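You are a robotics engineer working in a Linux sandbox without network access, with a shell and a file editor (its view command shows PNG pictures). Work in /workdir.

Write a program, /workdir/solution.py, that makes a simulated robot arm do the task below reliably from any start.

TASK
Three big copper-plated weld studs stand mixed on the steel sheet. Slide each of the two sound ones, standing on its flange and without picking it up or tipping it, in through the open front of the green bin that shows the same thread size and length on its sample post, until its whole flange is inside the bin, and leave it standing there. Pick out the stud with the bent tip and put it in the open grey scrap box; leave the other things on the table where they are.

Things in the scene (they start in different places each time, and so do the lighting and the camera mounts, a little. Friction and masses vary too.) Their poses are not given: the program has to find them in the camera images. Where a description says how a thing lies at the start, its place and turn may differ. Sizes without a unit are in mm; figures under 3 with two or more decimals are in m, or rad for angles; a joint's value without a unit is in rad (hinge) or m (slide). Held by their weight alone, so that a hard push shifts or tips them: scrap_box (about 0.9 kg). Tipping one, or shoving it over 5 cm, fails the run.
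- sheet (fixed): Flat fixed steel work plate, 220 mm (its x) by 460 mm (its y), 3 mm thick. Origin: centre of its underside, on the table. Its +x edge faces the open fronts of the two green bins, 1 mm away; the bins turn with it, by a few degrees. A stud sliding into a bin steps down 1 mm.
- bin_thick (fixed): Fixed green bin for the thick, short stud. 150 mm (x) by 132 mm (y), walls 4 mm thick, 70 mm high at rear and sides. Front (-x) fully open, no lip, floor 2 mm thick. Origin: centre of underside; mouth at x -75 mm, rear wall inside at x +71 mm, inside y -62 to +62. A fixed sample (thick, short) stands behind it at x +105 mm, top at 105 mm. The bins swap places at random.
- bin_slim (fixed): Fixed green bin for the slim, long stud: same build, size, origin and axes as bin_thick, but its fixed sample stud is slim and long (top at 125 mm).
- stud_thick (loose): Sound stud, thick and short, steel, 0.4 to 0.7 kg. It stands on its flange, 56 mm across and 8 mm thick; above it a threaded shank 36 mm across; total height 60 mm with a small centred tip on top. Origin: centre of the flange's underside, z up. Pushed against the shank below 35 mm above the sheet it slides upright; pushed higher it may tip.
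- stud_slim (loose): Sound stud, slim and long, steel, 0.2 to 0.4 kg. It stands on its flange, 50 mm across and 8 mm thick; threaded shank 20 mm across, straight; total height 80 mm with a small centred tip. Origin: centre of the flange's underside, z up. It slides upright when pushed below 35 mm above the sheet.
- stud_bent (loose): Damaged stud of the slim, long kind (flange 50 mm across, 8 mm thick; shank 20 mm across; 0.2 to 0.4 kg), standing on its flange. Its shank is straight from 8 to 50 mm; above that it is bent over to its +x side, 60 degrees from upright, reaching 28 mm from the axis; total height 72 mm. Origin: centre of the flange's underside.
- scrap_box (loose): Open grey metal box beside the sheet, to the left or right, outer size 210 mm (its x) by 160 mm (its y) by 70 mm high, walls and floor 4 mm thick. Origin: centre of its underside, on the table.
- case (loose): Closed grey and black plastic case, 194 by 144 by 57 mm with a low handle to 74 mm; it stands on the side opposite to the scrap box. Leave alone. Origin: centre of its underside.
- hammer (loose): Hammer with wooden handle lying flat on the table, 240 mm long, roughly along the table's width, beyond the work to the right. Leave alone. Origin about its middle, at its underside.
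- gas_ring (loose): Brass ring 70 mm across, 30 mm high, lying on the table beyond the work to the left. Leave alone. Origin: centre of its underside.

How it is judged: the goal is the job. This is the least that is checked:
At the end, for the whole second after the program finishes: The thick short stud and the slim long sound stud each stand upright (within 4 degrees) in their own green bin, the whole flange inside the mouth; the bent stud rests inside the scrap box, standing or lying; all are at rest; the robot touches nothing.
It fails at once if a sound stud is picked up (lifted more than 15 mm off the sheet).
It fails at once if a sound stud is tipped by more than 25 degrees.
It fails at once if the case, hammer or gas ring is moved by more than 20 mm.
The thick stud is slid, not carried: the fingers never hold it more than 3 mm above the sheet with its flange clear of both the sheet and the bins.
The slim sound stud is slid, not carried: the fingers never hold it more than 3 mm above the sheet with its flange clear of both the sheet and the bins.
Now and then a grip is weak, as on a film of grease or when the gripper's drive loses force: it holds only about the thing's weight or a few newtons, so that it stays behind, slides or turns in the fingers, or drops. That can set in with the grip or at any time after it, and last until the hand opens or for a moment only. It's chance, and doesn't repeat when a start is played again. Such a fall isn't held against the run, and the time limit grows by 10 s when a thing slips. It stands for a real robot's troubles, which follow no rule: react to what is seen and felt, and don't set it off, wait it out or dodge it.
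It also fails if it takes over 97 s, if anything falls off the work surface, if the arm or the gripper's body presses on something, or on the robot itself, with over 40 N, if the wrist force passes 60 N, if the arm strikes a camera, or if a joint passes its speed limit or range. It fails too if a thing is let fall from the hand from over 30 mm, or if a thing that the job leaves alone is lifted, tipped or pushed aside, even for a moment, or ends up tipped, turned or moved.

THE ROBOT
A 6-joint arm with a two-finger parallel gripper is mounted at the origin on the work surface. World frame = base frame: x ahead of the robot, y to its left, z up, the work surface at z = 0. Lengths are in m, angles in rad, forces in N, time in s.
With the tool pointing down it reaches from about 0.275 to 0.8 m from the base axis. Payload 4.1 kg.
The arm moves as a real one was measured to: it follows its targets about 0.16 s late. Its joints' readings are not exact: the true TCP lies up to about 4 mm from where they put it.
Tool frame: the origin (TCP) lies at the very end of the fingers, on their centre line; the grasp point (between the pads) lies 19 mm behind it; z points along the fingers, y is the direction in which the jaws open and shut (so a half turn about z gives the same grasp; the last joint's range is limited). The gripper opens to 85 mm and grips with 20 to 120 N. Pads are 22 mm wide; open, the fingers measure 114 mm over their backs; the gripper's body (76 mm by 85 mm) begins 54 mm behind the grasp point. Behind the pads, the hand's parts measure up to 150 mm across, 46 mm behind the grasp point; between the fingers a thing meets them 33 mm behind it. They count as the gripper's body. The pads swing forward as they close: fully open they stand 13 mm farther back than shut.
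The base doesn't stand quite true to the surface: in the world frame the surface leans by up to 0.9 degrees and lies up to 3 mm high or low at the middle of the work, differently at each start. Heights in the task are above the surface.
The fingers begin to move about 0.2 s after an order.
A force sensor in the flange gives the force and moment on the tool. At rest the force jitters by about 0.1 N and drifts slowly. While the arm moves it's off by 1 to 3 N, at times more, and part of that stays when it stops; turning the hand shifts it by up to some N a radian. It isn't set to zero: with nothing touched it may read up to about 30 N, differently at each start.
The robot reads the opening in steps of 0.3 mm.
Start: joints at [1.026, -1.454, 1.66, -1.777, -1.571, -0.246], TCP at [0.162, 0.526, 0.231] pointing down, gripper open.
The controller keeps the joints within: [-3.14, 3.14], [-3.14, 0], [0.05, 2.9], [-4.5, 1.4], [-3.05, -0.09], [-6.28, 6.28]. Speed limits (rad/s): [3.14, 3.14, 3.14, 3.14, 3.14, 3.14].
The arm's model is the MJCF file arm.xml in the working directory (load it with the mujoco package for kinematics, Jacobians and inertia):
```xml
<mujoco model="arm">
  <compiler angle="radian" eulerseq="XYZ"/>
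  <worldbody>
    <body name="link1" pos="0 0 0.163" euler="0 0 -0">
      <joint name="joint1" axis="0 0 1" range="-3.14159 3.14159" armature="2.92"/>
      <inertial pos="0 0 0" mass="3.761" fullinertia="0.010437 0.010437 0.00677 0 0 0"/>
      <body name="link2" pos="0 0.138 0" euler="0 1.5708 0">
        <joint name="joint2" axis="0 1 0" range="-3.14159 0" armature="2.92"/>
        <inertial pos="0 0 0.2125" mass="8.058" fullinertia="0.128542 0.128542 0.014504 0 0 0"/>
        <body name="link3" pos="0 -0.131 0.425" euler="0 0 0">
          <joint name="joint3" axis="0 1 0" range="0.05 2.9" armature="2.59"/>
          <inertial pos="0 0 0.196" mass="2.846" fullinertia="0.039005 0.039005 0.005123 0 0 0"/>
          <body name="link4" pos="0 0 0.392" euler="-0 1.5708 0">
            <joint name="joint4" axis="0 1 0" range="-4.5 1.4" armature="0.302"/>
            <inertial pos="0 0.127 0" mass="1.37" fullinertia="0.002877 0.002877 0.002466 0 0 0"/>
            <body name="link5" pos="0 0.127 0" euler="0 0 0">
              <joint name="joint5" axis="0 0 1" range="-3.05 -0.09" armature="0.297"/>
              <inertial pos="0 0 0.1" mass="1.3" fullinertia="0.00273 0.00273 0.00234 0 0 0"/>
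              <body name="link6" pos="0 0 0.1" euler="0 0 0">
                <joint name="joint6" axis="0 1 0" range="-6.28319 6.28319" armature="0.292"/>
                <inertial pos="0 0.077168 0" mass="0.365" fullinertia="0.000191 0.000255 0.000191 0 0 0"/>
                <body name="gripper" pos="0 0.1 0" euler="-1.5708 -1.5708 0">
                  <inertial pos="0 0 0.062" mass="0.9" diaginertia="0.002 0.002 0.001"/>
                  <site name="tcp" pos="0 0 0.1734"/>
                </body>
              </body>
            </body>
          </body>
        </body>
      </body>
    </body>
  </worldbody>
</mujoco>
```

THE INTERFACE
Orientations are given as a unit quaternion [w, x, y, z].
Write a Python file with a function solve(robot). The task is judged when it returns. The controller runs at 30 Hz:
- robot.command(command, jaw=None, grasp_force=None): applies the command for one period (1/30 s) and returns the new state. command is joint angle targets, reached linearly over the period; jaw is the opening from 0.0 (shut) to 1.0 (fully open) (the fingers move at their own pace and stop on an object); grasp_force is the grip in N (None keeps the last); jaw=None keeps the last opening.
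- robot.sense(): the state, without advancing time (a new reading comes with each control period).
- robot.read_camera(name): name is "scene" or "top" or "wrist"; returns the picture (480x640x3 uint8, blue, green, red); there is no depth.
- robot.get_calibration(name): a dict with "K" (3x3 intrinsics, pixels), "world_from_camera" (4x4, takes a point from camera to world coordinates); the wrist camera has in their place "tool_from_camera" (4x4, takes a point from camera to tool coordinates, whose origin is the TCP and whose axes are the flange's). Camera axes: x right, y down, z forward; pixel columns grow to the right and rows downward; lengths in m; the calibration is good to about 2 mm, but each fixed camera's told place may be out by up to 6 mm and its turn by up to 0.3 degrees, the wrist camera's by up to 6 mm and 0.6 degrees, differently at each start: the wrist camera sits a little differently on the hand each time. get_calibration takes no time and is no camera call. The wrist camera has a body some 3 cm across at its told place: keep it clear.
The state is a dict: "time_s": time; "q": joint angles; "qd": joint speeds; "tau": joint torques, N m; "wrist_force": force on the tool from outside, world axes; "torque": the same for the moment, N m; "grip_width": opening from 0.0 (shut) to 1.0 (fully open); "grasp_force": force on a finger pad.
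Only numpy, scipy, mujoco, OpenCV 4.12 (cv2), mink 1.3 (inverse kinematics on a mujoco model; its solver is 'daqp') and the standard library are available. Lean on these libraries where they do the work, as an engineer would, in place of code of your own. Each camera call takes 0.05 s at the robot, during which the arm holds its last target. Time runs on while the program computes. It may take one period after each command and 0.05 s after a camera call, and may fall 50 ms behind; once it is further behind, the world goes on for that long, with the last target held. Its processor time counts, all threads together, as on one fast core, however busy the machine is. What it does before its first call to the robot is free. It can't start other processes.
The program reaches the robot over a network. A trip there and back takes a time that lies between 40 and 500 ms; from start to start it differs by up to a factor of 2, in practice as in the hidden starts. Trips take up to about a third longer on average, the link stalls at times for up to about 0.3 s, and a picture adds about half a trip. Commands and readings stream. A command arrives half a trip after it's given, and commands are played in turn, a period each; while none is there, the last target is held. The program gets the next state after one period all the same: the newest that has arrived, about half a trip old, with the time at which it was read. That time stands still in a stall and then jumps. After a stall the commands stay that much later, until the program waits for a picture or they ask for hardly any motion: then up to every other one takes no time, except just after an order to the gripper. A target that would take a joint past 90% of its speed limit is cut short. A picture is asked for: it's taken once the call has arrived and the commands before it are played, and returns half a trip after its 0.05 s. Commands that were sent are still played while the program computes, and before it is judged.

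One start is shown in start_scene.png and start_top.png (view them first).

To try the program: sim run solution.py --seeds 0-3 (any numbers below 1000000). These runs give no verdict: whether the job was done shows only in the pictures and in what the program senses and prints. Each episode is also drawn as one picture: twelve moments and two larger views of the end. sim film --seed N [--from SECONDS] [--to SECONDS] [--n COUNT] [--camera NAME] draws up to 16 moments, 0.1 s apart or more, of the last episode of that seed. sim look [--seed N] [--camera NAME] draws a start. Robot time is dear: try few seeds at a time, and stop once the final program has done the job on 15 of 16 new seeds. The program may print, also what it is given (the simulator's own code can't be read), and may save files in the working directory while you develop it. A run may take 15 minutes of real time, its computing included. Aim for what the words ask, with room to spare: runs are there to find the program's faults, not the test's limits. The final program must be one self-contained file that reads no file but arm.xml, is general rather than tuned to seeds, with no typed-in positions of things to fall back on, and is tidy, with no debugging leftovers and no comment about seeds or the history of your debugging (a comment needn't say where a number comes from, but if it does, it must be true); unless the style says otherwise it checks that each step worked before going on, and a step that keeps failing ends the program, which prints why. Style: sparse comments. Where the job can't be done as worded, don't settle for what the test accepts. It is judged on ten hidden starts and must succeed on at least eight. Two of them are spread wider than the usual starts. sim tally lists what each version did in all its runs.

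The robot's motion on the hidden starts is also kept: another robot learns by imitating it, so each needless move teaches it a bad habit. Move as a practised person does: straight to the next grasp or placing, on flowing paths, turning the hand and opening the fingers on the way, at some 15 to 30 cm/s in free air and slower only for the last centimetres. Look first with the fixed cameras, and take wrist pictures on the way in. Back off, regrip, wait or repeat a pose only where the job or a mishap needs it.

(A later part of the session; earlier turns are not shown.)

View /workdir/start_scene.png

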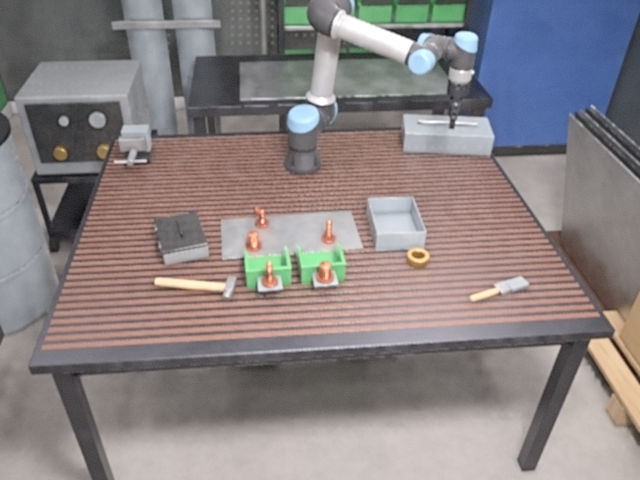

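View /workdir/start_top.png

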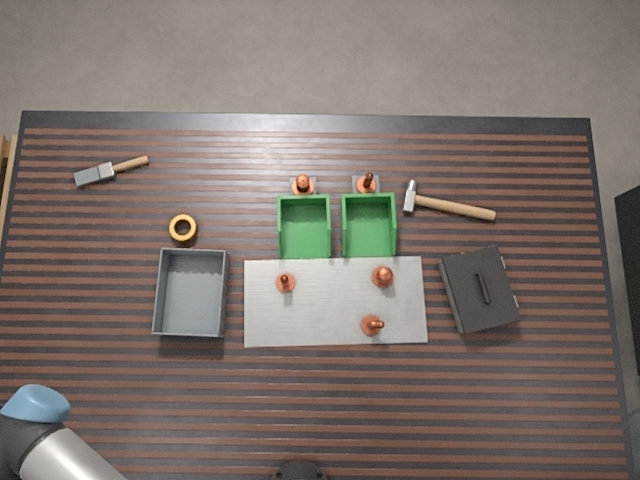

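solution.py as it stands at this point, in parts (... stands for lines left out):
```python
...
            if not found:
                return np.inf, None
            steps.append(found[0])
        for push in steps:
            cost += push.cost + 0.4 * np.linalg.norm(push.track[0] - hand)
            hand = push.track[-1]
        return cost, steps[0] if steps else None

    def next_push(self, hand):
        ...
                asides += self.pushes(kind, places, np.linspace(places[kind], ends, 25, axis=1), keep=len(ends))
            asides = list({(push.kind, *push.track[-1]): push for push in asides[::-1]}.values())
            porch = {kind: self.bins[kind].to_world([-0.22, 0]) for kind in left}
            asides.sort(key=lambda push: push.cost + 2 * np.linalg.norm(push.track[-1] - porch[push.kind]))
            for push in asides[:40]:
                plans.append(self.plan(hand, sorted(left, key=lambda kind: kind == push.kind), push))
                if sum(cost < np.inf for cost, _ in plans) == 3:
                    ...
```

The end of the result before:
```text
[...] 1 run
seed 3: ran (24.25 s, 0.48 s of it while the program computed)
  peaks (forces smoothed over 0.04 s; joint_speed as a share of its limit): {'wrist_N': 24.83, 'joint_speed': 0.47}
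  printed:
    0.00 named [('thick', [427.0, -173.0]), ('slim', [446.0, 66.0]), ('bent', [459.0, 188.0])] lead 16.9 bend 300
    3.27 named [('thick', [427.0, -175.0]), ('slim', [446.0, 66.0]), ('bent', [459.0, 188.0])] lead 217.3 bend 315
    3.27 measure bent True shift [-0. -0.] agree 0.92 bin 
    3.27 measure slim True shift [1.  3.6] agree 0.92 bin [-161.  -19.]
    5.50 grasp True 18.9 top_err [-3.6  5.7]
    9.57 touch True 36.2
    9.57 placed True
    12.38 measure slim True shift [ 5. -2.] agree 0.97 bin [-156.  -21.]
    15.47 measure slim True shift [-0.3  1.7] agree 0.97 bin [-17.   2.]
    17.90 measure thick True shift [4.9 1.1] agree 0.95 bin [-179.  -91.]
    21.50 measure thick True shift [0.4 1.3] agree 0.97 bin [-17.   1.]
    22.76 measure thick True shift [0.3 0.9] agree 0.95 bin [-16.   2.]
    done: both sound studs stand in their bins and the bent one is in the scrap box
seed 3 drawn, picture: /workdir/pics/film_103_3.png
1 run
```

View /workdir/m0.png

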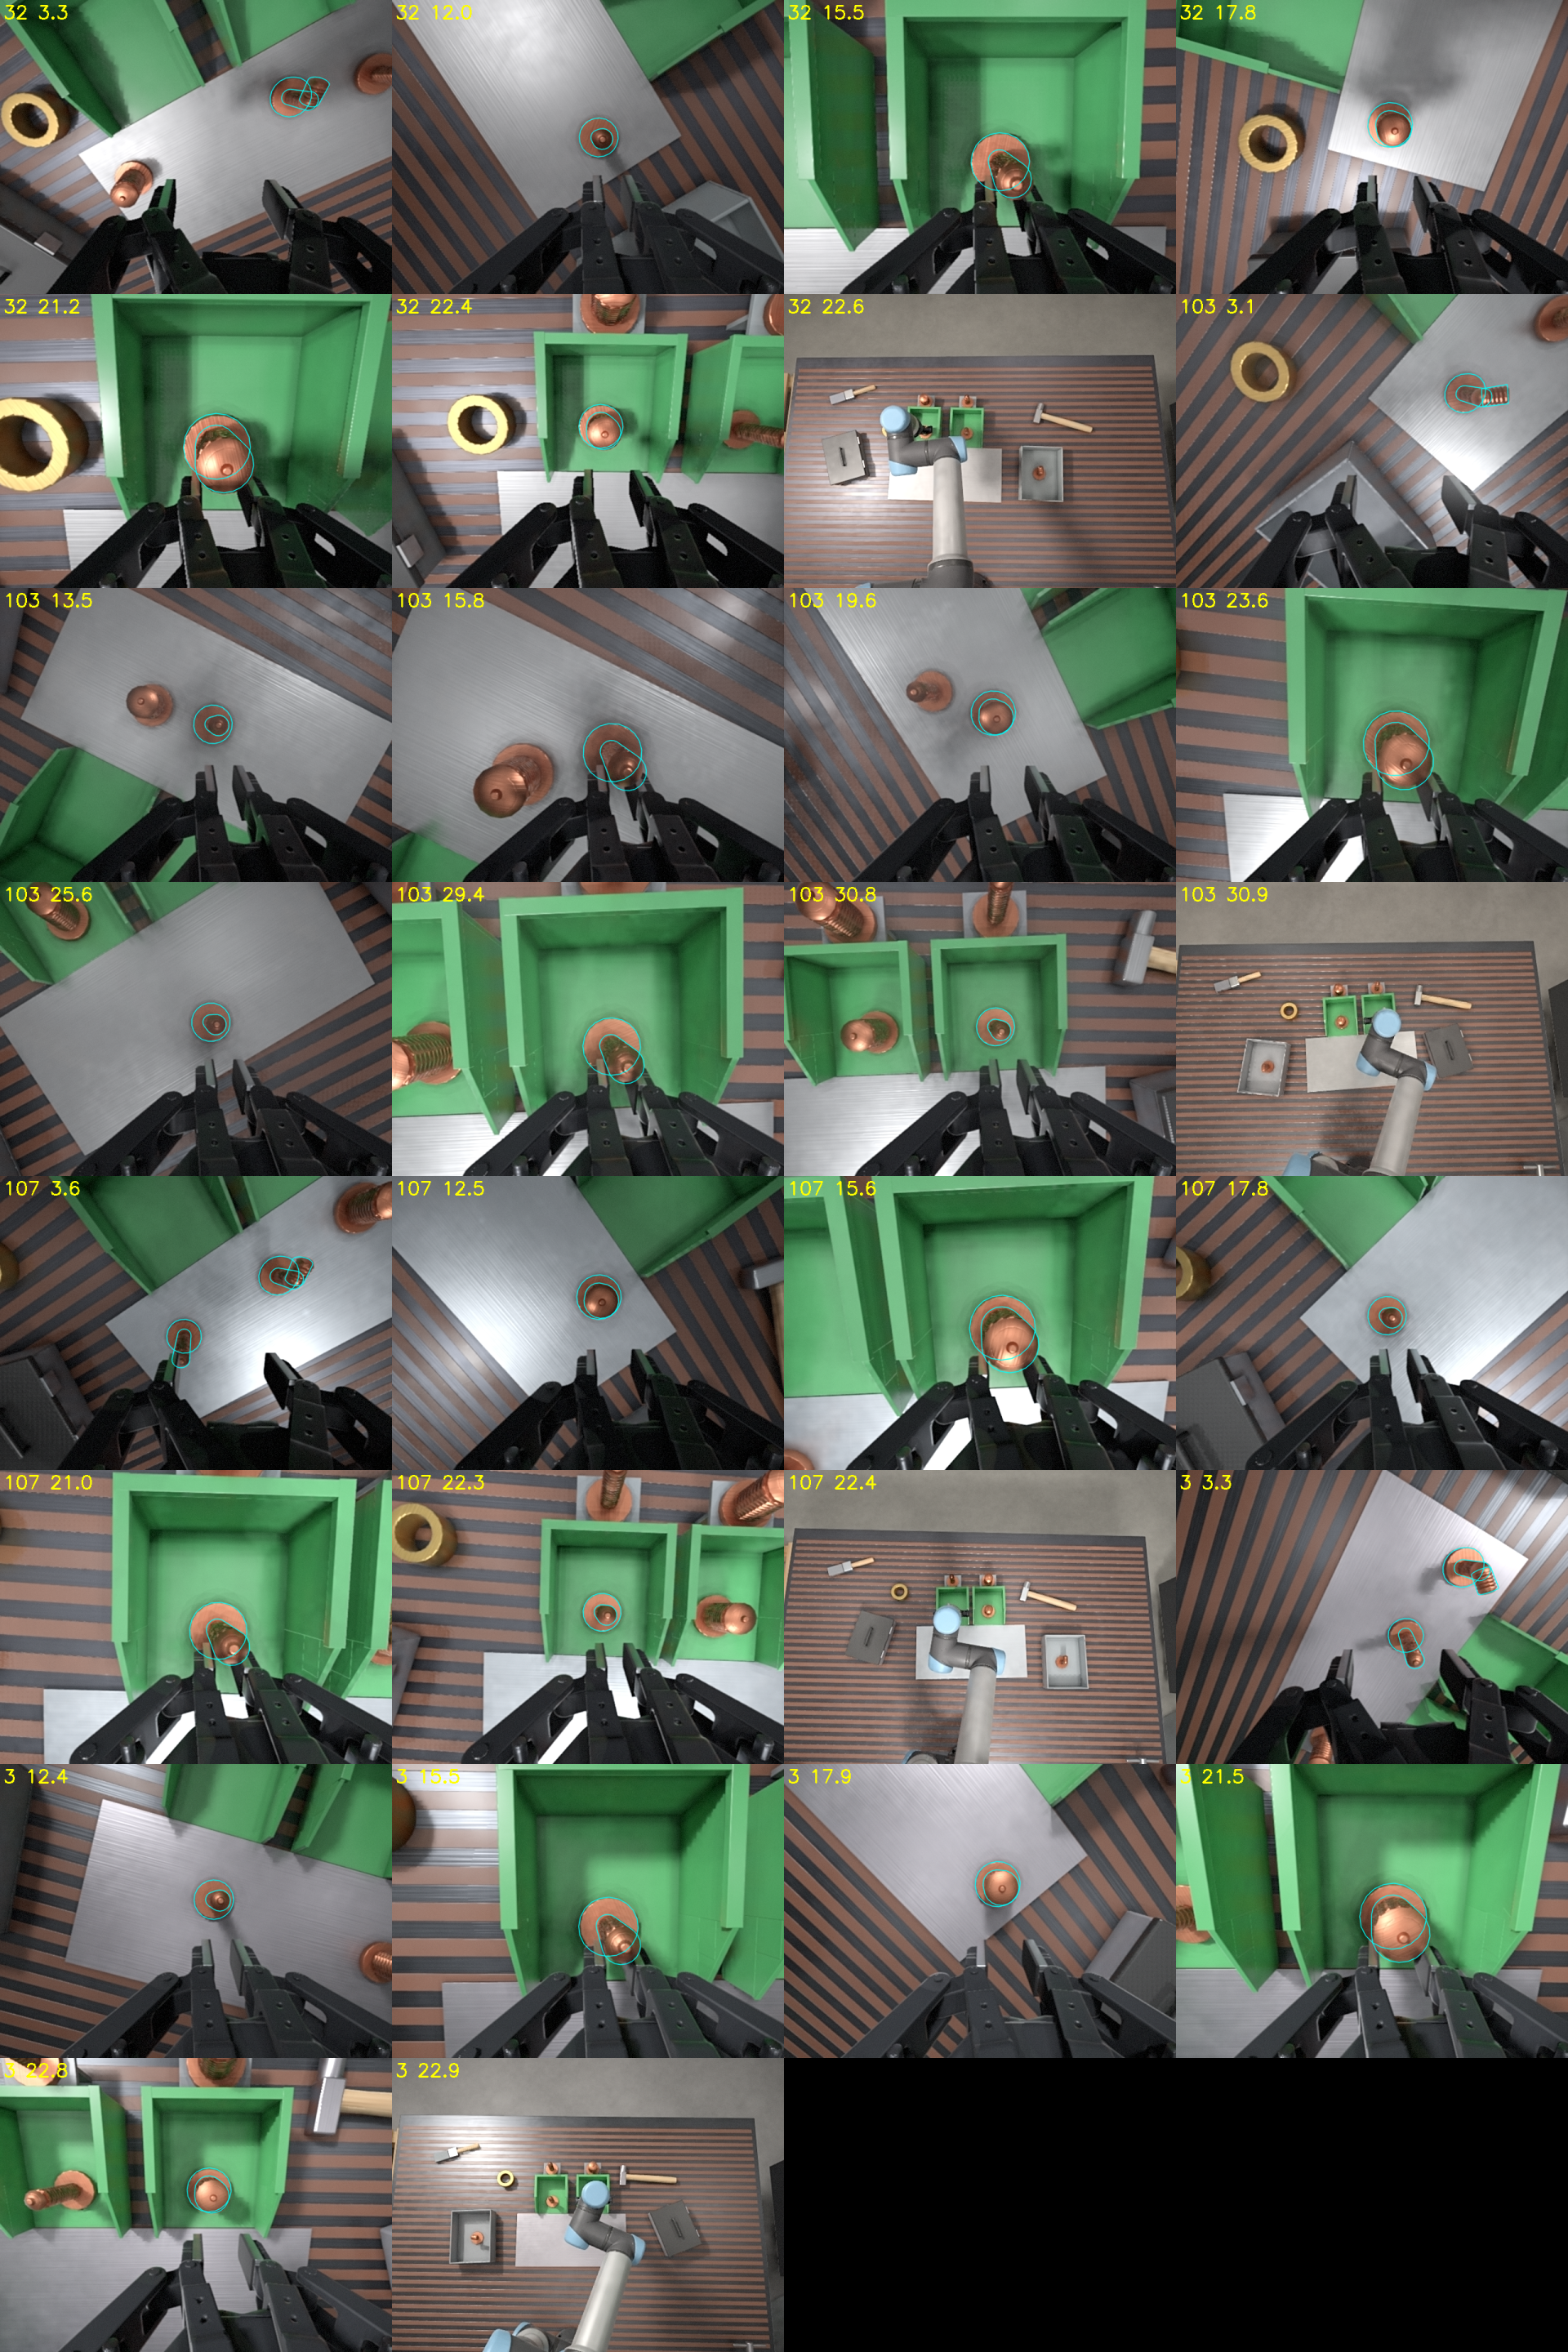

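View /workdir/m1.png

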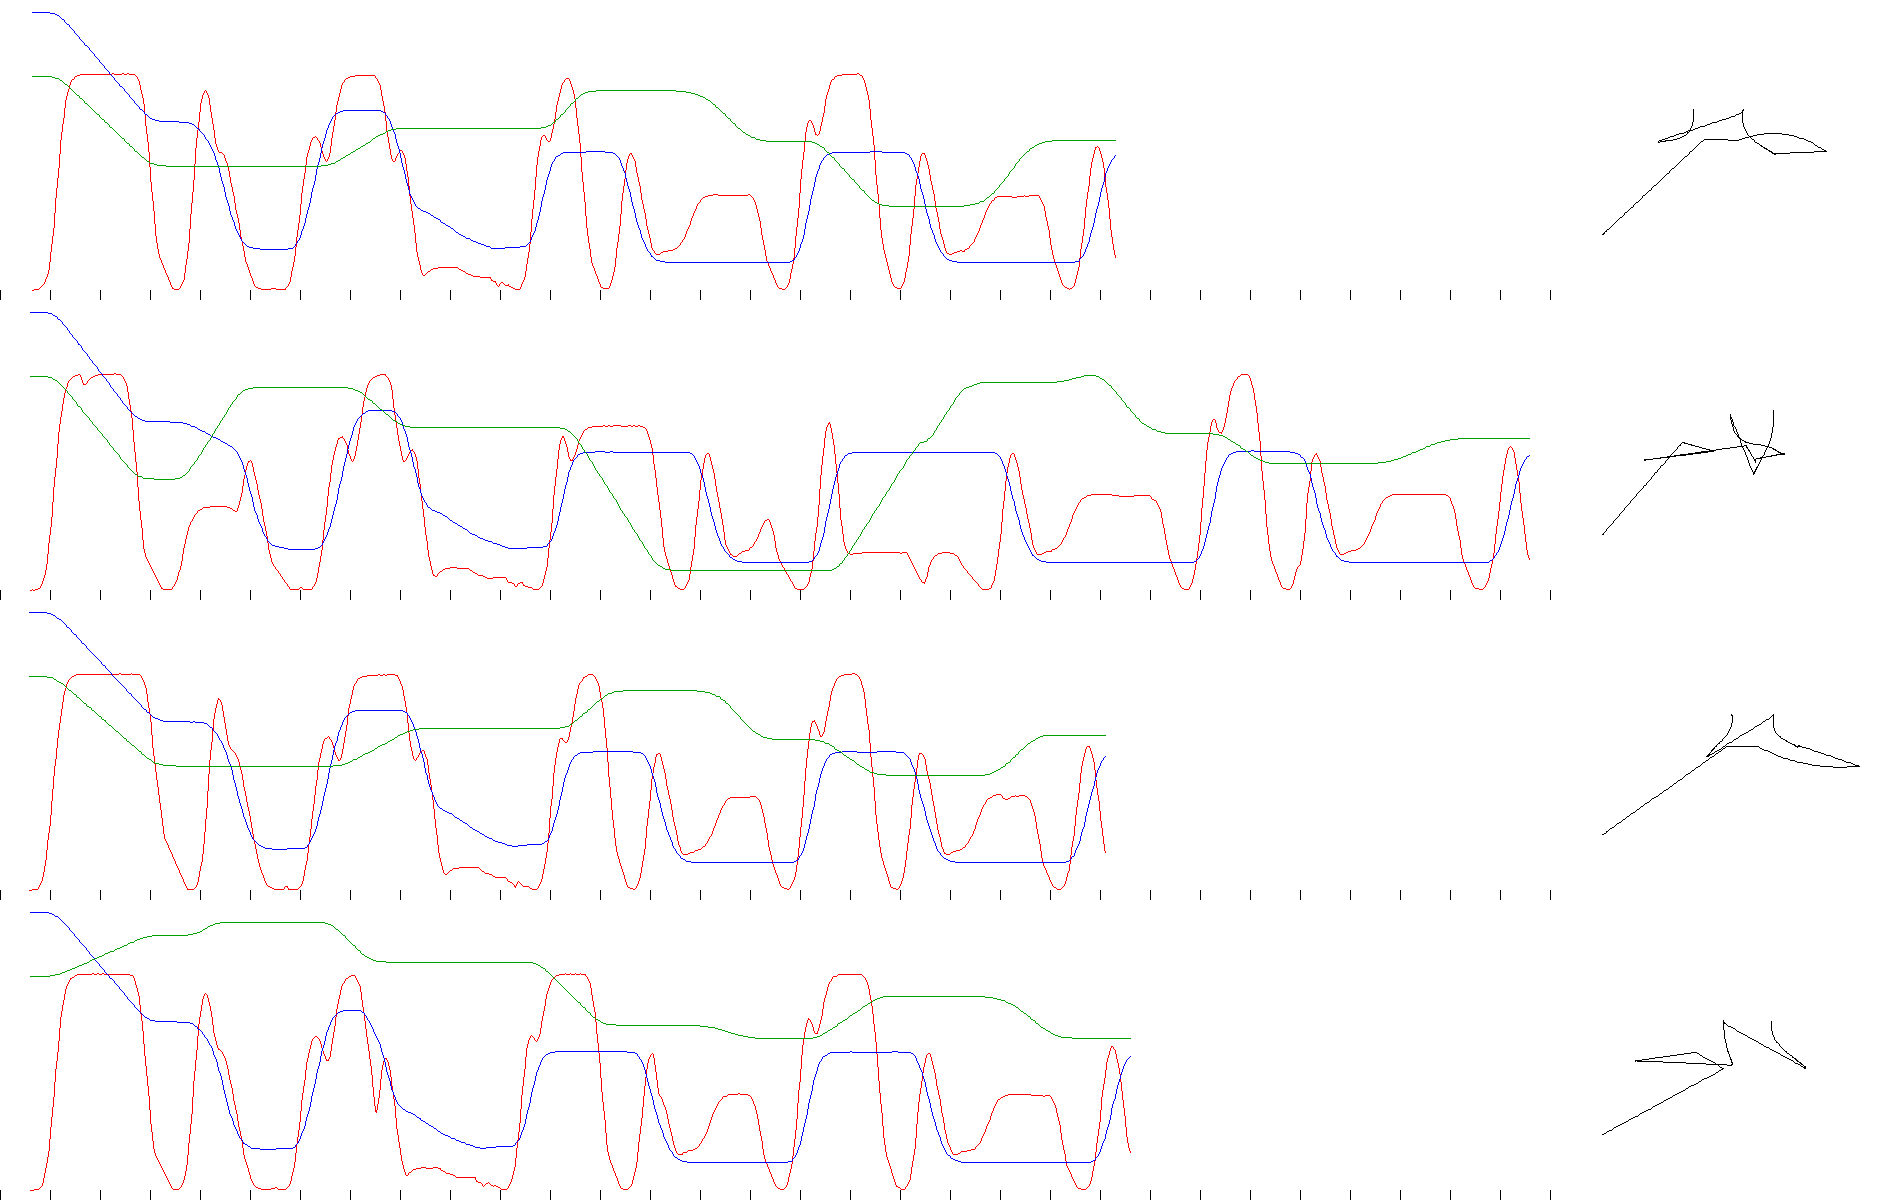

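```bash
cd /workdir; python - <<'E'
s=open('solution.py').read()
def rep(a,b):
    global s
    assert s.count(a)==1,(s.count(a),a);s=s.replace(a,b)
rep('''        for push in steps:
            cost += push.cost + 0.4 * np.linalg.norm(push.track[0] - hand)
            hand = push.track[-1]
''','''        yaw = self.sheet.yaw
        for push in steps:
            poses = push.poses(0, self.sheet.yaw)
            cost += push.cost + 0.4 * np.linalg.norm(poses[0, :2] - hand) + 0.03 * abs(poses[0, 3] - yaw)
            hand, yaw = poses[-1, :2], poses[-1, 3]
''')
rep('''            asides.sort(key=lambda push: push.cost + 2 * np.linalg.norm(push.track[-1] - porch[push.kind]))
''','''            asides.sort(key=lambda push: push.cost + np.linalg.norm(push.track[-1] - porch[push.kind])
                        + 0.04 * abs(wrap(push.yaws[0] - self.sheet.yaw)))
''')
open('solution.py','w').write(s)
E
for k in 1 2 3; do OMP_NUM_THREADS=1 python t10.py $k > o$k.log & done; wait; cat o[123].log; awk 'length>120' solution.py | wc -l; sed -n '465,$p' solution.py
```

```text
grasp room 0.0006
bad 0 aside 4 time [0.2  0.41 3.23] wrist r [0.249 0.275 0.336]
FAIL [('thick', [0.072, 0.025]), ('slim', [-0.044, -0.174]), ('bent', [-0.024, 0.096])] [ 0.093 -0.07 ] []
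grasp room 0.0032
bad 1 aside 3 time [0.19 0.4  2.74] wrist r [0.274 0.302 0.344]
FAIL [('thick', [0.072, -0.139]), ('slim', [0.005, 0.149]), ('bent', [-0.064, 0.034])] [-0.08   0.088] []
bad 1 aside 2 time [0.17 0.4  3.93] wrist r [0.262 0.302 0.363]
7
def stud_solids(kind, xy):
    return [Solid(Frame(xy), np.zeros(2), SHEET_TOP + top, radius)
            for top, radius in ((FLANGE_TOP, FLANGE_RADIUS[kind]), (HEIGHT[kind], SHANK_RADIUS[kind]))]


def hand_clearance(xy, z, yaw, lean, gap, solids):
    """Least distance between the hand and the solids, for arrays of places and yaws."""
    centres, radii = hand_spheres(gap)
    centres = centres @ hand_rotation(0, lean).T
    points = (xy[..., None, :] + unit(yaw)[..., None, :] * centres[:, :1]
              + unit(yaw + np.pi / 2)[..., None, :] * centres[:, 1:2])
    return np.min([(solid.distance(points, z + centres[:, 2]) - radii).min(-1) for solid in solids], axis=0)


def fork_reach(kind):
    """How far the cradled stud's axis is ahead of the TCP."""
    return 0.011 * np.cos(FORK_LEAN[kind]) + np.sqrt(SHANK_RADIUS[kind] ** 2 - (FORK_GAP[kind] / 2) ** 2)


@dataclass
class Push:
    kind: str
    track: np.ndarray
    yaws: np.ndarray
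    cost: float

    def poses(self, z, near_yaw):
        """Hand poses from the start of the run-up to the end of the push."""
        yaws = self.yaws + (near_yaw + wrap(self.yaws[0] - near_yaw) - self.yaws[0])
        xy = self.track - fork_reach(self.kind) * unit(yaws)
        poses = np.column_stack([xy, np.full(len(xy), z), yaws, np.full(len(xy), FORK_LEAN[self.kind])])
        return np.vstack([poses[0] - [*RUN_UP * unit(yaws[0]), 0, 0, 0], poses])


def bezier(controls):
    t = np.linspace(0, 1, 25)[:, None]
    return np.hstack([(1 - t) ** 3, 3 * t * (1 - t) ** 2, 3 * t ** 2 * (1 - t), t ** 3]) @ controls


def tracks_to_bin(start, frame):
    """A family of curves from a stud to its place in the bin."""
    goal = frame.to_world([BIN_DEPTH - BIN_HALF[0], 0])
    reach = np.linalg.norm(goal - start)
    leave, out, arrive, back = np.array(list(product(
        np.arange(-15, 16) * 0.18, [0.2, 0.4, 0.7, 1.1], [-0.3, 0, 0.3], [0.3, 0.5, 0.75, 1.1]))).T
    second = start + reach * out[:, None] * unit(frame.yaw + leave)
    third = goal - reach * back[:, None] * unit(frame.yaw + arrive)
    return bezier(np.stack(np.broadcast_arrays(start, second, third, goal), axis=1))


def rank_pushes(kind, tracks, solids, sheet, keep=40):
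    """The tracks along which the fork can push the stud clear of everything, best first."""
    def shortfall(clearance, wanted):
        return (np.maximum(wanted - clearance, 0) / wanted) ** 2

    velocity = np.gradient(tracks, axis=1)
    pace, course = np.linalg.norm(velocity, axis=-1), np.unwrap(np.arctan2(velocity[..., 1], velocity[..., 0]))
    curvature = (np.abs(np.gradient(course, axis=1)) / (pace + 1e-9)).max(1)
    tracks, pace, course, curvature = (a[curvature < 1 / MIN_RADIUS] for a in (tracks, pace, course, curvature))
    x, y = np.moveaxis(sheet.to_local(tracks), -1, 0)
    on_sheet = np.minimum(x + SHEET_HALF[0], SHEET_HALF[1] - np.abs(y))
    room = np.min([on_sheet] + [solid.distance(tracks) for solid in solids], axis=0) - FLANGE_RADIUS[kind]
    # A stud that already stands in a tight spot may leave it.
    room = (room + np.maximum(0.014 - room[:, :1], 0) * np.exp(-np.cumsum(pace, axis=1) / 0.03)).min(1)
    cost = pace.sum(1) + 0.0015 * curvature + 0.25 * shortfall(room, 0.025)
    cost += 0.02 * np.abs(np.diff(course)).sum(1) + 0.015 * np.abs(wrap(course[:, 0] - sheet.yaw))
    chosen = np.flatnonzero(room > 0.009)
    chosen = chosen[np.argsort(cost[chosen])[:keep]]
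    if not len(chosen):
        return []

    # The fork holds the stud within some 45 degrees, so the hand may start askew and turn more evenly than the track.
    chosen, skew = np.repeat(chosen, 3), np.tile([0, -0.38, 0.38], len(chosen))
    tracks, pace, course, cost = tracks[chosen], pace[chosen], course[chosen], cost[chosen] + 0.12 * np.abs(skew)
    along = np.cumsum(pace, axis=1)
    weights = np.exp(-0.5 * ((along[:, :, None] - along[:, None, :]) / 0.03) ** 2) * pace[:, None, :]
    yaws = (weights * course[:, None, :]).sum(-1) / weights.sum(-1) + skew[:, None] * np.exp(-(along / 0.08) ** 2)
    hand, lean = tracks - fork_reach(kind) * unit(yaws), FORK_LEAN[kind]
    hand[:, 0] -= RUN_UP * unit(yaws[:, 0])
    room = hand_clearance(hand[:, ::2], SHEET_TOP + PUSH_HEIGHT, yaws[:, ::2], lean, FORK_GAP[kind], solids).min(1)
    unfolded = np.linalg.norm(hand - HAND_LENGTH * np.sin(lean) * unit(yaws), axis=-1).min(1) - NEAREST_WRIST
    cost += 0.25 * shortfall(room, 0.02) + 0.1 * shortfall(unfolded, 0.03)
    good = (room > 0.005) & (unfolded > 0) & (np.abs(yaws - course).max(1) < 0.45)
    return [Push(kind, tracks[i], yaws[i], cost[i]) for i in np.argsort(cost) if good[i]]


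# ------------------------------------------------------------------ motion

def timed(poses, speeds, ease):
    """One pose per period along a polyline, with rounded corners and a soft start and stop."""
    poses = np.array(poses, float)
    steps = np.diff(poses, axis=0)
    times = np.maximum(np.linalg.norm(steps[:, :3], axis=1) / speeds, np.abs(steps[:, 3:]).max(1) / TURN_SPEED)
    times = np.r_[0, np.cumsum(times + 1e-6)]
    clock = np.arange(-2.2 * ease, times[-1] + 2.2 * ease + 1 / RATE, 1 / RATE)
    samples = np.stack([np.interp(clock, times, column) for column in poses.T], axis=1)
    return gaussian_filter1d(samples, ease * RATE, axis=0, mode="nearest", truncate=2.2)


class Arm:
    def __init__(self, robot):
        self.robot = robot
        model = mujoco.MjModel.from_xml_path("arm.xml")
        self.measured, self.target = mink.Configuration(model), mink.Configuration(model)
        self.task = mink.FrameTask("tcp", "site", position_cost=1.0, orientation_cost=0.3)
        self.limits = [mink.ConfigurationLimit(model)]
        self.state = robot.sense()
        self.forces = [np.array(self.state["wrist_force"])]
        self.target.update(np.array(self.state["q"]))
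        tool = self.tool()
        self.pose = np.array([*tool[:3, 3], np.arctan2(tool[1, 0], tool[0, 0]), 0.0])

    def tool(self):
        self.measured.update(np.array(self.state["q"]))
        return self.measured.get_transform_frame_to_world("tcp", "site").as_matrix()

    @property
    def gap(self):
        return self.state["grip_width"] * FULL_GAP

    def step(self, pose, gap=None, force=None):
        self.pose = np.array(pose, float)
        rotation = mink.SO3.from_matrix(hand_rotation(*pose[3:]))
        self.task.set_target(mink.SE3.from_rotation_and_translation(rotation, self.pose[:3]))
        for _ in range(2):
            velocity = mink.solve_ik(self.target, [self.task], 1.0, "daqp", damping=1e-6, limits=self.limits)
            self.target.integrate_inplace(velocity, 1.0)
        self.state = self.robot.command(self.target.q, jaw=None if gap is None else gap / FULL_GAP, grasp_force=force)
        self.forces = self.forces[-19:] + [np.array(self.state["wrist_force"])]

    def force_rise(self):
        return self.forces[-1] - np.median(self.forces[:10], axis=0)

    def move(self, waypoints, speeds, gap=None, until=None, ease=0.12):
        """Follows the waypoints; False if `until` or a knock cut the move short.

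        The fingers go to `gap` as soon as they are high enough to be clear of the studs.
        """
        path, self.forces = timed([self.pose, *waypoints], speeds, ease), self.forces[-1:]
        for i, pose in enumerate(path):
            if gap is not None and pose[2] > CLEAR_Z - 0.02:
                self.step(pose, gap, FORK_FORCE)
                gap = None
            else:
                self.step(pose)
            if until and until():
                return False
            if np.linalg.norm(self.force_rise()) > KNOCK_FORCE:
                self.back_off(path[i::-1])
                return False
        return True

    def back_off(self, trail):
        """Returns along the trail of past targets to just before the place of contact, but never downwards."""
        here = self.tool()[:3, 3]
        distances = np.linalg.norm(trail[:, :3] - here, axis=1)
        before = np.flatnonzero((np.arange(len(trail)) > distances.argmin()) & (distances > 0.002))
        goal = trail[before[0] if len(before) else -1].copy()
        goal[2] = max(goal[2], here[2], self.pose[2])
        for pose in np.linspace(self.pose, goal, 3)[1:]:
            self.step(pose)
        self.hold(lambda: False, 0.4)

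    def touch_down(self, expected, lowest):
        """Sinks until something is felt. The target keeps close to the reading, as the link may stall."""
        self.forces = self.forces[-3:]
        for _ in range(6 * RATE):
            height = self.tool()[2, 3]
            if self.force_rise()[2] > TOUCH_FORCE:
                self.step([*self.pose[:2], height + 0.001, *self.pose[3:]])
                return True
            if height < lowest + 0.0005:
                break
            speed = np.interp(self.pose[2] - expected, [0.005, 0.012], TOUCH_SPEEDS)
            z = min(self.pose[2], max(self.pose[2] - speed / RATE, height - 0.26 * speed, lowest))
            self.step([*self.pose[:2], z, *self.pose[3:]])
        return False

    def hold(self, done, seconds):
        for _ in range(round(seconds * RATE)):
            if done():
                return True
            self.step(self.pose)
        return done()

    def way_up(self):
        """The waypoint, if one is needed, that lifts the fingers up and back, clear of everything."""
        rise = CLEAR_Z - self.pose[2]
        xy = self.pose[:2] - unit(self.pose[3]) * rise * np.tan(self.pose[4]) / 2
        return [[*xy, CLEAR_Z, *self.pose[3:]]] if rise > 0.005 else []

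    def go(self, goal, gap=None):
        if not self.move([*self.way_up(), goal], AIR_SPEED, gap):
            raise Failure("the hand ran into something in free air")


# --------------------------------------------------------------------- job

@dataclass(eq=False)
class Stud:
    frame: Frame
    costs: dict
    kind: str = ""
    lying_shape: list = None
    level: float = 0.0
    seen_close: bool = False
    done: bool = False

    def shape(self):
        return self.lying_shape or SHAPE[self.kind]


class Job:
    def __init__(self, robot):
        self.robot, self.arm = robot, Arm(robot)
        self.mount = WristMount(robot.get_calibration("wrist"))
        self.top_shift, self.planned = np.zeros(2), None
        top, scene = self.fixed_view("top"), self.fixed_view("scene")
        bins, plain = find_bins(top), plain_areas(top)
        self.sheet = find_sheet(top, plain, bins)
        self.box, self.case = find_box_and_case(top, scene, plain, self.sheet)
        self.bins = name_bins((top, scene), bins)
        self.slat_pitch = find_slat_pitch(top, self.sheet)
        self.studs = [Stud(Frame(xy), dict.fromkeys(SHAPE, 0.0)) for xy in find_stud_spots(top, self.sheet)]
        for view, backdrop in ((scene, self.on_sheet(scene)), (top, self.backdrop(top, self.sheet.xy))):
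            places = [self.weigh_kinds(view, stud, 0.012, backdrop) for stud in self.studs]
        self.name_studs()
        for stud, place in zip(self.studs, places):
            stud.frame.xy = place[stud.kind]

    def run(self):
        self.find_bent()
        for _ in range(2):
            self.scrap_bent()
            self.slide_sound()
            if self.check_result():
                return
        raise Failure("a stud is still not in its place")

    # seeing

    def stud(self, kind):
        return next(stud for stud in self.studs if stud.kind == kind)

    def ground(self, xy):
        if self.in_box(xy, 0):
            return BOX_FLOOR
        return SHEET_TOP if np.all(np.abs(self.sheet.to_local(xy)) < SHEET_HALF + 0.012) else 0.0

    def in_box(self, xy, margin):
        return np.all(np.abs(self.box.to_local(xy)) < BOX_HALF - margin)

    def in_bin(self, stud, margin):
        x, y = self.bins[stud.kind].to_local(stud.frame.xy)
        return margin + FLANGE_RADIUS[stud.kind] - BIN_HALF[0] < x < BIN_HALF[0] and abs(y) < BIN_INNER

    def fixed_view(self, name):
        calibration = self.robot.get_calibration(name)
        camera = np.array(calibration["world_from_camera"])
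        if name == "top":
            camera[:2, 3] += self.top_shift
        return View(self.robot.read_camera(name), np.array(calibration["K"]), camera)

    def wrist_view(self, calibrate=False):
        arm = self.arm
        arm.hold(lambda: np.linalg.norm(arm.tool()[:3, 3] - arm.pose[:3]) < 0.004, 0.6)
        image = self.robot.read_camera("wrist")
        arm.state = self.robot.sense()
        if calibrate:
            self.mount.learn(image, arm.gap)
        tool = arm.tool()
        view = View(image, self.mount.intrinsics, tool @ self.mount.tool_from_camera())
        view.hidden = view.mask([part @ tool[:3, :3].T + tool[:3, 3] for part in hand_outline(arm.gap)])
        return view

    def on_sheet(self, view):
        return view.mask(self.sheet.place([block(SHEET_HALF - 0.009, 0)], SHEET_TOP))

    def backdrop(self, view, xy):
        """Pixels where copper can only be a stud, which rules out the red slats unless something outshines them."""
        floors = [frame.place([block(BIN_HALF - [0, 0.012], 0) - [0.02, 0, 0]])[0] for frame in self.bins.values()]
        safe = self.on_sheet(view) | (view.red < -8) | view.mask(floors + self.box.place([block(BOX_HALF - 0.012, WALL_TOP)]))
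        slats = Slats(view, xy, safe | view.hidden, self.slat_pitch)
        return (safe | slats.dark() | slats.outshone()) & ~view.hidden

    def table_level(self, view, xy):
        covered = view.mask(self.sheet.place([block(SHEET_HALF + 0.01, 0)]) + self.box.place([block(BOX_HALF + 0.01, WALL_TOP)]))
        return Slats(view, xy, covered | (view.red < -5) | view.hidden, self.slat_pitch).level()

    def others(self, view, stud):
        """Pixels that may show a sample or a stud other than this one."""
        parts = [Frame(frame.to_world(SAMPLE_SPOT)).place([1.2 * STUD_ROOM[0]], SAMPLE_BASE)[0] for frame in self.bins.values()]
        for other in self.studs:
            if other is not stud:
                shape = [1.2 * part for part in other.shape()] if other.seen_close else STUD_ROOM
                parts += other.frame.place(shape)
        return view.mask(parts)

    def weigh_kinds(self, view, stud, margin, backdrop):
        """Adds the picture's evidence on what kind the stud is; returns its best place for each kind."""
        patch = copper_patch(view, stud.frame.place(STUD_ROOM), margin, backdrop & ~self.others(view, stud))
        places, costs = match_kinds(patch, stud.frame.xy, SHEET_TOP, SHAPE)
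        stud.costs = {kind: stud.costs[kind] + costs[kind] for kind in SHAPE}
< truncated lines 312-363 >
...y stud, standing or lying; False if it is not in the picture."""
        shapes, scale = [SHAPE[stud.kind], *LYING_SHAPES * (stud.kind == "bent")], view.pixels_per_metre()
        for xy in self.copper_spots(view, stud)[:2]:
            z, usable = self.ground(xy), self.backdrop(view, xy) & ~self.others(view, stud)
            patch = copper_patch(view, Frame(xy).place([rod([0, 0, 0], [0, 0, 0.04], 0.055)], z), 0.008, usable)

            def cost(guess):
                return patch.cost(guess[0].place(guess[1], z))

            guesses = [(stud.frame, stud.shape())]
            for shape, yaw in product(shapes, BEND_TURNS[::2]):
                middle = np.vstack(Frame(xy, yaw).place(shape, z)).mean(0)
                guesses.append((Frame(2 * xy - view.on_plane(view.project(middle), 0.018), yaw), shape))
            frame, shape = min(((patch.fit_frame(shape, frame, z, (0.004 * scale + 1, 1.5)), shape)
                                for frame, shape in sorted(guesses, key=cost)[:10]), key=cost)
            inside = view.mask(frame.place(shape, z))
            if patch.agreement(frame.place(shape, z)) > 0.6 and np.median(view.red[inside] - view.yellow[inside] / 2) > 0:
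                stud.frame, stud.lying_shape = frame, None if shape is shapes[0] else shape
                return True
        return False

    def look_at(self, stud, yaw, aside):
        """Brings the wrist camera over the stud, `aside` to its left or right to show its profile."""
        camera = (hand_rotation(0, 0) @ self.mount.told[:3, 3])[:2]
        spots = Frame(stud.frame.xy, yaw).to_world([[0.03, aside], [0.03, -aside]] - camera)
        xy = min(spots, key=lambda xy: np.linalg.norm(xy - self.arm.pose[:2]) + 10 * max(0.29 - np.linalg.norm(xy), 0))
        self.arm.go([*xy, LOOK_Z, yaw, 0], GRASP_GAP)
        return self.wrist_view(calibrate=True)

    def find_bent(self):
        """The fixed cameras often cannot tell the two slim studs apart, so the wrist camera has the last word."""
        for look in range(TRIES):
            pair, target = [stud for stud in self.studs if stud.kind != "thick"], self.stud("bent")
            if look == 0 and self.lead < 2.5:
                target = min(pair, key=lambda stud: np.linalg.norm(stud.frame.xy - self.arm.pose[:2]))
            elif target.seen_close:
                target = self.stud("slim")
            view = self.look_at(target, self.grasp_yaw(target) if target.kind == "bent" else self.arm.pose[3] / 2, 0.12)
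            seen = [target] + [stud for stud in pair if stud is not target and self.in_view(view, stud)]
            places = [self.weigh_kinds(view, stud, 0.022, self.backdrop(view, stud.frame.xy)) for stud in seen]
            self.name_studs()
            if look == 0:
                self.align(places[0][target.kind] - target.frame.xy)
            for stud in seen:
                if np.linalg.norm(stud.frame.xy - view.eye[:2]) < 0.2:
                    self.measure(view, stud)
            if self.stud("bent").seen_close and self.lead > 20:
                return
        raise Failure("the bent stud cannot be told from the sound slim one")

    def search_from_above(self, stud):
        """Searches with the top camera, swinging the arm out of its way if need be."""
        if self.search(self.fixed_view("top"), stud):
            return True
        bearing = np.arctan2(self.arm.pose[1], self.arm.pose[0])
        self.arm.go([*0.38 * unit(bearing - np.copysign(0.9, bearing)), 0.2, *self.arm.pose[3:]])
        return self.search(self.fixed_view("top"), stud)

    def recover(self, stud):
        """Finds a stud that is not where it should be, and sees it at rest."""
        print(f"looking for the {stud.kind} stud")
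        arm, self.planned = self.arm, None
        arm.go([*arm.pose[:2], max(arm.pose[2], LOOK_Z), arm.pose[3], 0], GRASP_GAP)
        for look in range(TRIES + 1):
            before = stud.frame.xy
            below = look == 0 and np.linalg.norm(before - arm.pose[:2]) < 0.1
            view = self.wrist_view() if below else self.look_at(stud, self.grasp_yaw(stud), 0.03)
            seen = self.search(view, stud)
            if not seen and not self.search_from_above(stud):
                break
            if self.in_box(stud.frame.xy, 0.01):
                return
            if seen and np.linalg.norm(stud.frame.xy - before) < 0.013 and self.in_view(view, stud):
                stud.level = self.table_level(view, stud.frame.xy) if stud.lying_shape else 0.0
                return
        raise Failure(f"the {stud.kind} stud cannot be found")

    # the bent stud

    def solids(self, places):
        """The things that stay where they are, and sound studs at the given places."""
        solids = [Solid(self.box, BOX_HALF, WALL_TOP), Solid(self.case, CASE_HALF, CASE_TOP),
                  Solid(self.case, np.array([0.05, 0.01]), 0.074)]
        walls = [([0, side * 0.064], [0.075, 0.002]) for side in (-1, 1)] + [([0.073, 0], [0.002, 0.066])]
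        solids += [Solid(Frame(frame.to_world(at), frame.yaw), np.array(half), WALL_TOP)
                   for frame in self.bins.values() for at, half in walls]
        return solids + [solid for kind, xy in places.items() for solid in stud_solids(kind, xy)]

    def sound_places(self):
        return {kind: self.stud(kind).frame.xy for kind in SOUND}

    def grasp_yaw(self, stud):
        """The jaws shut across the plane of the bend, or across the lying shank."""
        middle = (self.arm.pose[3] + self.sheet.yaw) / 2
        return middle + wrap(stud.frame.yaw - middle, np.pi)

    def grasp(self, stud):
        arm, xy, solids, options = self.arm, stud.frame.xy, self.solids(self.sound_places()), []
        z = self.ground(xy) + (LYING_GRASP_HEIGHT if stud.lying_shape else GRASP_HEIGHT)
        for twist, gap in product((0, -0.25, 0.25, -0.5, 0.5), (GRASP_GAP, 0.052, 0.040)):
            yaw = np.array(self.grasp_yaw(stud) + twist)
            room = hand_clearance(xy, z, yaw, 0, gap, solids)
            if room > 0 and np.linalg.norm(xy) > NEAREST_WRIST:
                options.append((min(room, 0.012) - 0.012 * abs(twist) + 0.2 * gap, float(yaw), gap))
        if not options:
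            raise Failure("the bent stud lies where the fingers cannot get at it")
        _, yaw, gap = max(options)
        way = [[*xy, height + stud.level, yaw, 0] for height in (CLEAR_Z, z + 0.025, z)]
        if not arm.move(way, [AIR_SPEED, LIFT_SPEED, NEAR_SPEED], gap, ease=0.1):
            return False
        arm.step(arm.pose, 0.0, GRIP_FORCE)
        self.planned = self.next_push(self.box.xy)  # while the fingers shut
        arm.hold(lambda: arm.state["grasp_force"] > 0.6 * GRIP_FORCE or arm.gap < 0.012, 1.2)
        return 0.012 < arm.gap < 0.034

    def carry_route(self, start):
        """A curve to the box that bows around the sound studs and the bins rather than passing over them."""
        bows = np.linspace(-0.16, 0.16, 17)
        side = unit(np.arctan2(*(self.box.xy - start)[::-1]) + np.pi / 2)
        routes = bezier(np.linspace(start, self.box.xy, 4) + bows[:, None, None] * np.outer([0, 1, 1, 0], side))
        below = [stud_solids(kind, xy)[0] for kind, xy in self.sound_places().items()]
        below += [Solid(frame, BIN_HALF, WALL_TOP) for frame in self.bins.values()]
        room = np.min([solid.distance(routes) for solid in below], axis=(0, 2))
        cramped = np.maximum(0.35 - np.linalg.norm(routes, axis=-1).min(1), 0)
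        return routes[np.argmin(0.25 * np.abs(bows) + np.maximum(0.04 - room, 0) + cramped)]

    def carry_and_place(self, stud):
        """True if the stud was felt to land on the floor of the box."""
        arm = self.arm
        floor = BOX_FLOOR + (LYING_GRASP_HEIGHT if stud.lying_shape else GRASP_HEIGHT)
        next_yaw = self.planned.poses(0, self.sheet.yaw)[0, 3] if self.planned else arm.pose[3]
        route = self.carry_route(arm.pose[:2])
        yaws = np.linspace(arm.pose[3], arm.pose[3] + np.clip((next_yaw - arm.pose[3]) / 2, -0.8, 0.8), len(route))
        way = [[*xy, CARRY_Z, yaw, 0] for xy, yaw in zip(route, yaws)]
        # The slow part starts early, as a stud that has slid in the fingers hangs lower.
        way.append([*self.box.xy, floor + (0.016 if stud.lying_shape else 0.03), yaws[-1], 0])

        def dropped():
            return arm.gap < 0.004

        arm.move(way, [LIFT_SPEED] + [AIR_SPEED] * (len(way) - 2) + [LIFT_SPEED], until=dropped)
        if dropped():
            return False
        if not self.in_box(arm.pose[:2], 0.06) or arm.pose[2] > floor + 0.06:
            raise Failure("the bent stud was knocked on its way to the box")
        return arm.touch_down(floor, max(floor - 0.018, BOX_FLOOR + 0.011)) and not dropped()

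    def scrap_bent(self):
        arm, stud = self.arm, self.stud("bent")
        for _ in range(TRIES):
            if stud.done:
                return
            placed = self.grasp(stud) and self.carry_and_place(stud)
            gap = max(arm.gap, RELEASE_GAP)
            arm.step(arm.pose, gap)
            if not arm.hold(lambda: arm.gap > gap - 0.016, 2.0):
                raise Failure("the fingers do not open")
            stud.frame, stud.seen_close = Frame(arm.tool()[:2, 3], stud.frame.yaw), False
            if not placed:
                self.recover(stud)
            stud.done = self.in_box(stud.frame.xy, 0.01)
        if not stud.done:
            raise Failure("the bent stud could not be brought to the scrap box")

    # the sound studs

    def pushes(self, kind, places, tracks, **options):
        others = {other: xy for other, xy in places.items() if other != kind}
        return rank_pushes(kind, tracks, self.solids(others), self.sheet, **options)

    def plan(self, hand, order, first=None):
        """Cost and first push of sliding the studs home in this order, after `first` if given."""
        places, steps, cost = self.sound_places(), [first] if first else [], 0.0
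        for kind in order:
            if steps:
                places[steps[-1].kind] = steps[-1].track[-1]
            found = self.pushes(kind, places, tracks_to_bin(places[kind], self.bins[kind]))
            if not found:
                return np.inf, None
            steps.append(found[0])
        yaw = self.sheet.yaw
        for push in steps:
            poses = push.poses(0, self.sheet.yaw)
            cost += push.cost + 0.4 * np.linalg.norm(poses[0, :2] - hand) + 0.03 * abs(poses[0, 3] - yaw)
            hand, yaw = poses[-1, :2], poses[-1, 3]
        return cost, steps[0] if steps else None

    def next_push(self, hand):
        """The push to do now, if any: a stud straight home, or to a better start if it has no clear way."""
        places, left = self.sound_places(), [kind for kind in SOUND if not self.stud(kind).done]
        plans = [self.plan(hand, order) for order in permutations(left)]
        if min(cost for cost, _ in plans) == np.inf:
            asides = []
            for kind in left:
                ends = np.array([places[kind] + length * unit(yaw) for length in (0.05, 0.08, 0.11) for yaw in BEND_TURNS])
                ends = ends[self.sheet.to_local(ends)[:, 0] < SHEET_HALF[0] - 0.04]
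                asides += self.pushes(kind, places, np.linspace(places[kind], ends, 25, axis=1), keep=len(ends))
            asides = list({(push.kind, *push.track[-1]): push for push in asides[::-1]}.values())
            porch = {kind: self.bins[kind].to_world([-0.22, 0]) for kind in left}
            asides.sort(key=lambda push: push.cost + np.linalg.norm(push.track[-1] - porch[push.kind])
                        + 0.04 * abs(wrap(push.yaws[0] - self.sheet.yaw)))
            for push in asides[:40]:
                plans.append(self.plan(hand, sorted(left, key=lambda kind: kind == push.kind), push))
                if sum(cost < np.inf for cost, _ in plans) == 3:
                    break
        return min(plans, key=lambda plan: plan[0])[1]

    def slide(self, push):
        """False if the stud is not seen where it should be, before or after the push."""
        arm, stud = self.arm, self.stud(push.kind)
        arm.go(push.poses(CLEAR_Z, self.sheet.yaw)[0], FORK_GAP[stud.kind])
        if not arm.hold(lambda: abs(arm.gap - FORK_GAP[stud.kind]) < 0.001, 2.0):
            raise Failure("the fingers do not take the opening for the fork")
        if not self.measure(self.wrist_view(calibrate=True), stud):
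            return False
        shift = stud.frame.xy - push.track[0]
        if np.linalg.norm(shift) > 0.01:
            return True  # too far from the plan, which is made again
        push.track = push.track + np.linspace(1, 0, len(push.track))[:, None] ** 0.5 * shift
        way = push.poses(SHEET_TOP + PUSH_HEIGHT, arm.pose[3])
        along = np.r_[0, np.cumsum(np.linalg.norm(np.diff(push.track, axis=0), axis=1))][:-1]
        speeds = np.r_[LIFT_SPEED, NEAR_SPEED, MEET_SPEED, np.interp(along, [0.005, 0.03], [MEET_SPEED, PUSH_SPEED])]
        finished = arm.move([way[0] + [0, 0, 0.025, 0, 0], *way], speeds, ease=0.1)
        stud.frame.xy = arm.pose[:2] + fork_reach(stud.kind) * unit(arm.pose[3])
        if not (finished and self.measure(self.wrist_view(), stud)):
            return False
        stud.done = self.in_bin(stud, 0.012)
        return True

    def slide_sound(self):
        for _ in range(2 * TRIES):
            if all(self.stud(kind).done for kind in SOUND):
                return
            push, self.planned = self.planned or self.next_push(self.arm.pose[:2]), None
            if push is None:
                raise Failure("there is no clear way to slide the studs to their bins")
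            if not self.slide(push):
                stud = self.stud(push.kind)
                self.recover(stud)
                stud.done = self.in_bin(stud, 0.012)
        if not all(self.stud(kind).done for kind in SOUND):
            raise Failure("the sound studs could not be slid into their bins")

    def check_result(self):
        """Lifts the hand clear and looks once more; a stud that is out of place is marked as not done."""
        arm, bent = self.arm, self.stud("bent")
        arm.move(arm.way_up() or [arm.pose], LIFT_SPEED)
        view = self.wrist_view()
        for stud in map(self.stud, SOUND):
            if np.linalg.norm(stud.frame.xy - arm.pose[:2]) < 0.08:
                if not self.measure(view, stud):
                    self.recover(stud)
                stud.done = self.in_bin(stud, 0.008)
        if not any(self.in_box(xy, 0.01) for xy in self.copper_spots(self.fixed_view("top"), bent)):
            self.recover(bent)
            bent.done = self.in_box(bent.frame.xy, 0.01)
        return all(stud.done for stud in self.studs)


def solve(robot):
    try:
        Job(robot).run()
        print("done: both sound studs stand in their bins and the bent one is in the scrap box")
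    except Failure as failure:
        print("stopped:", failure)
```

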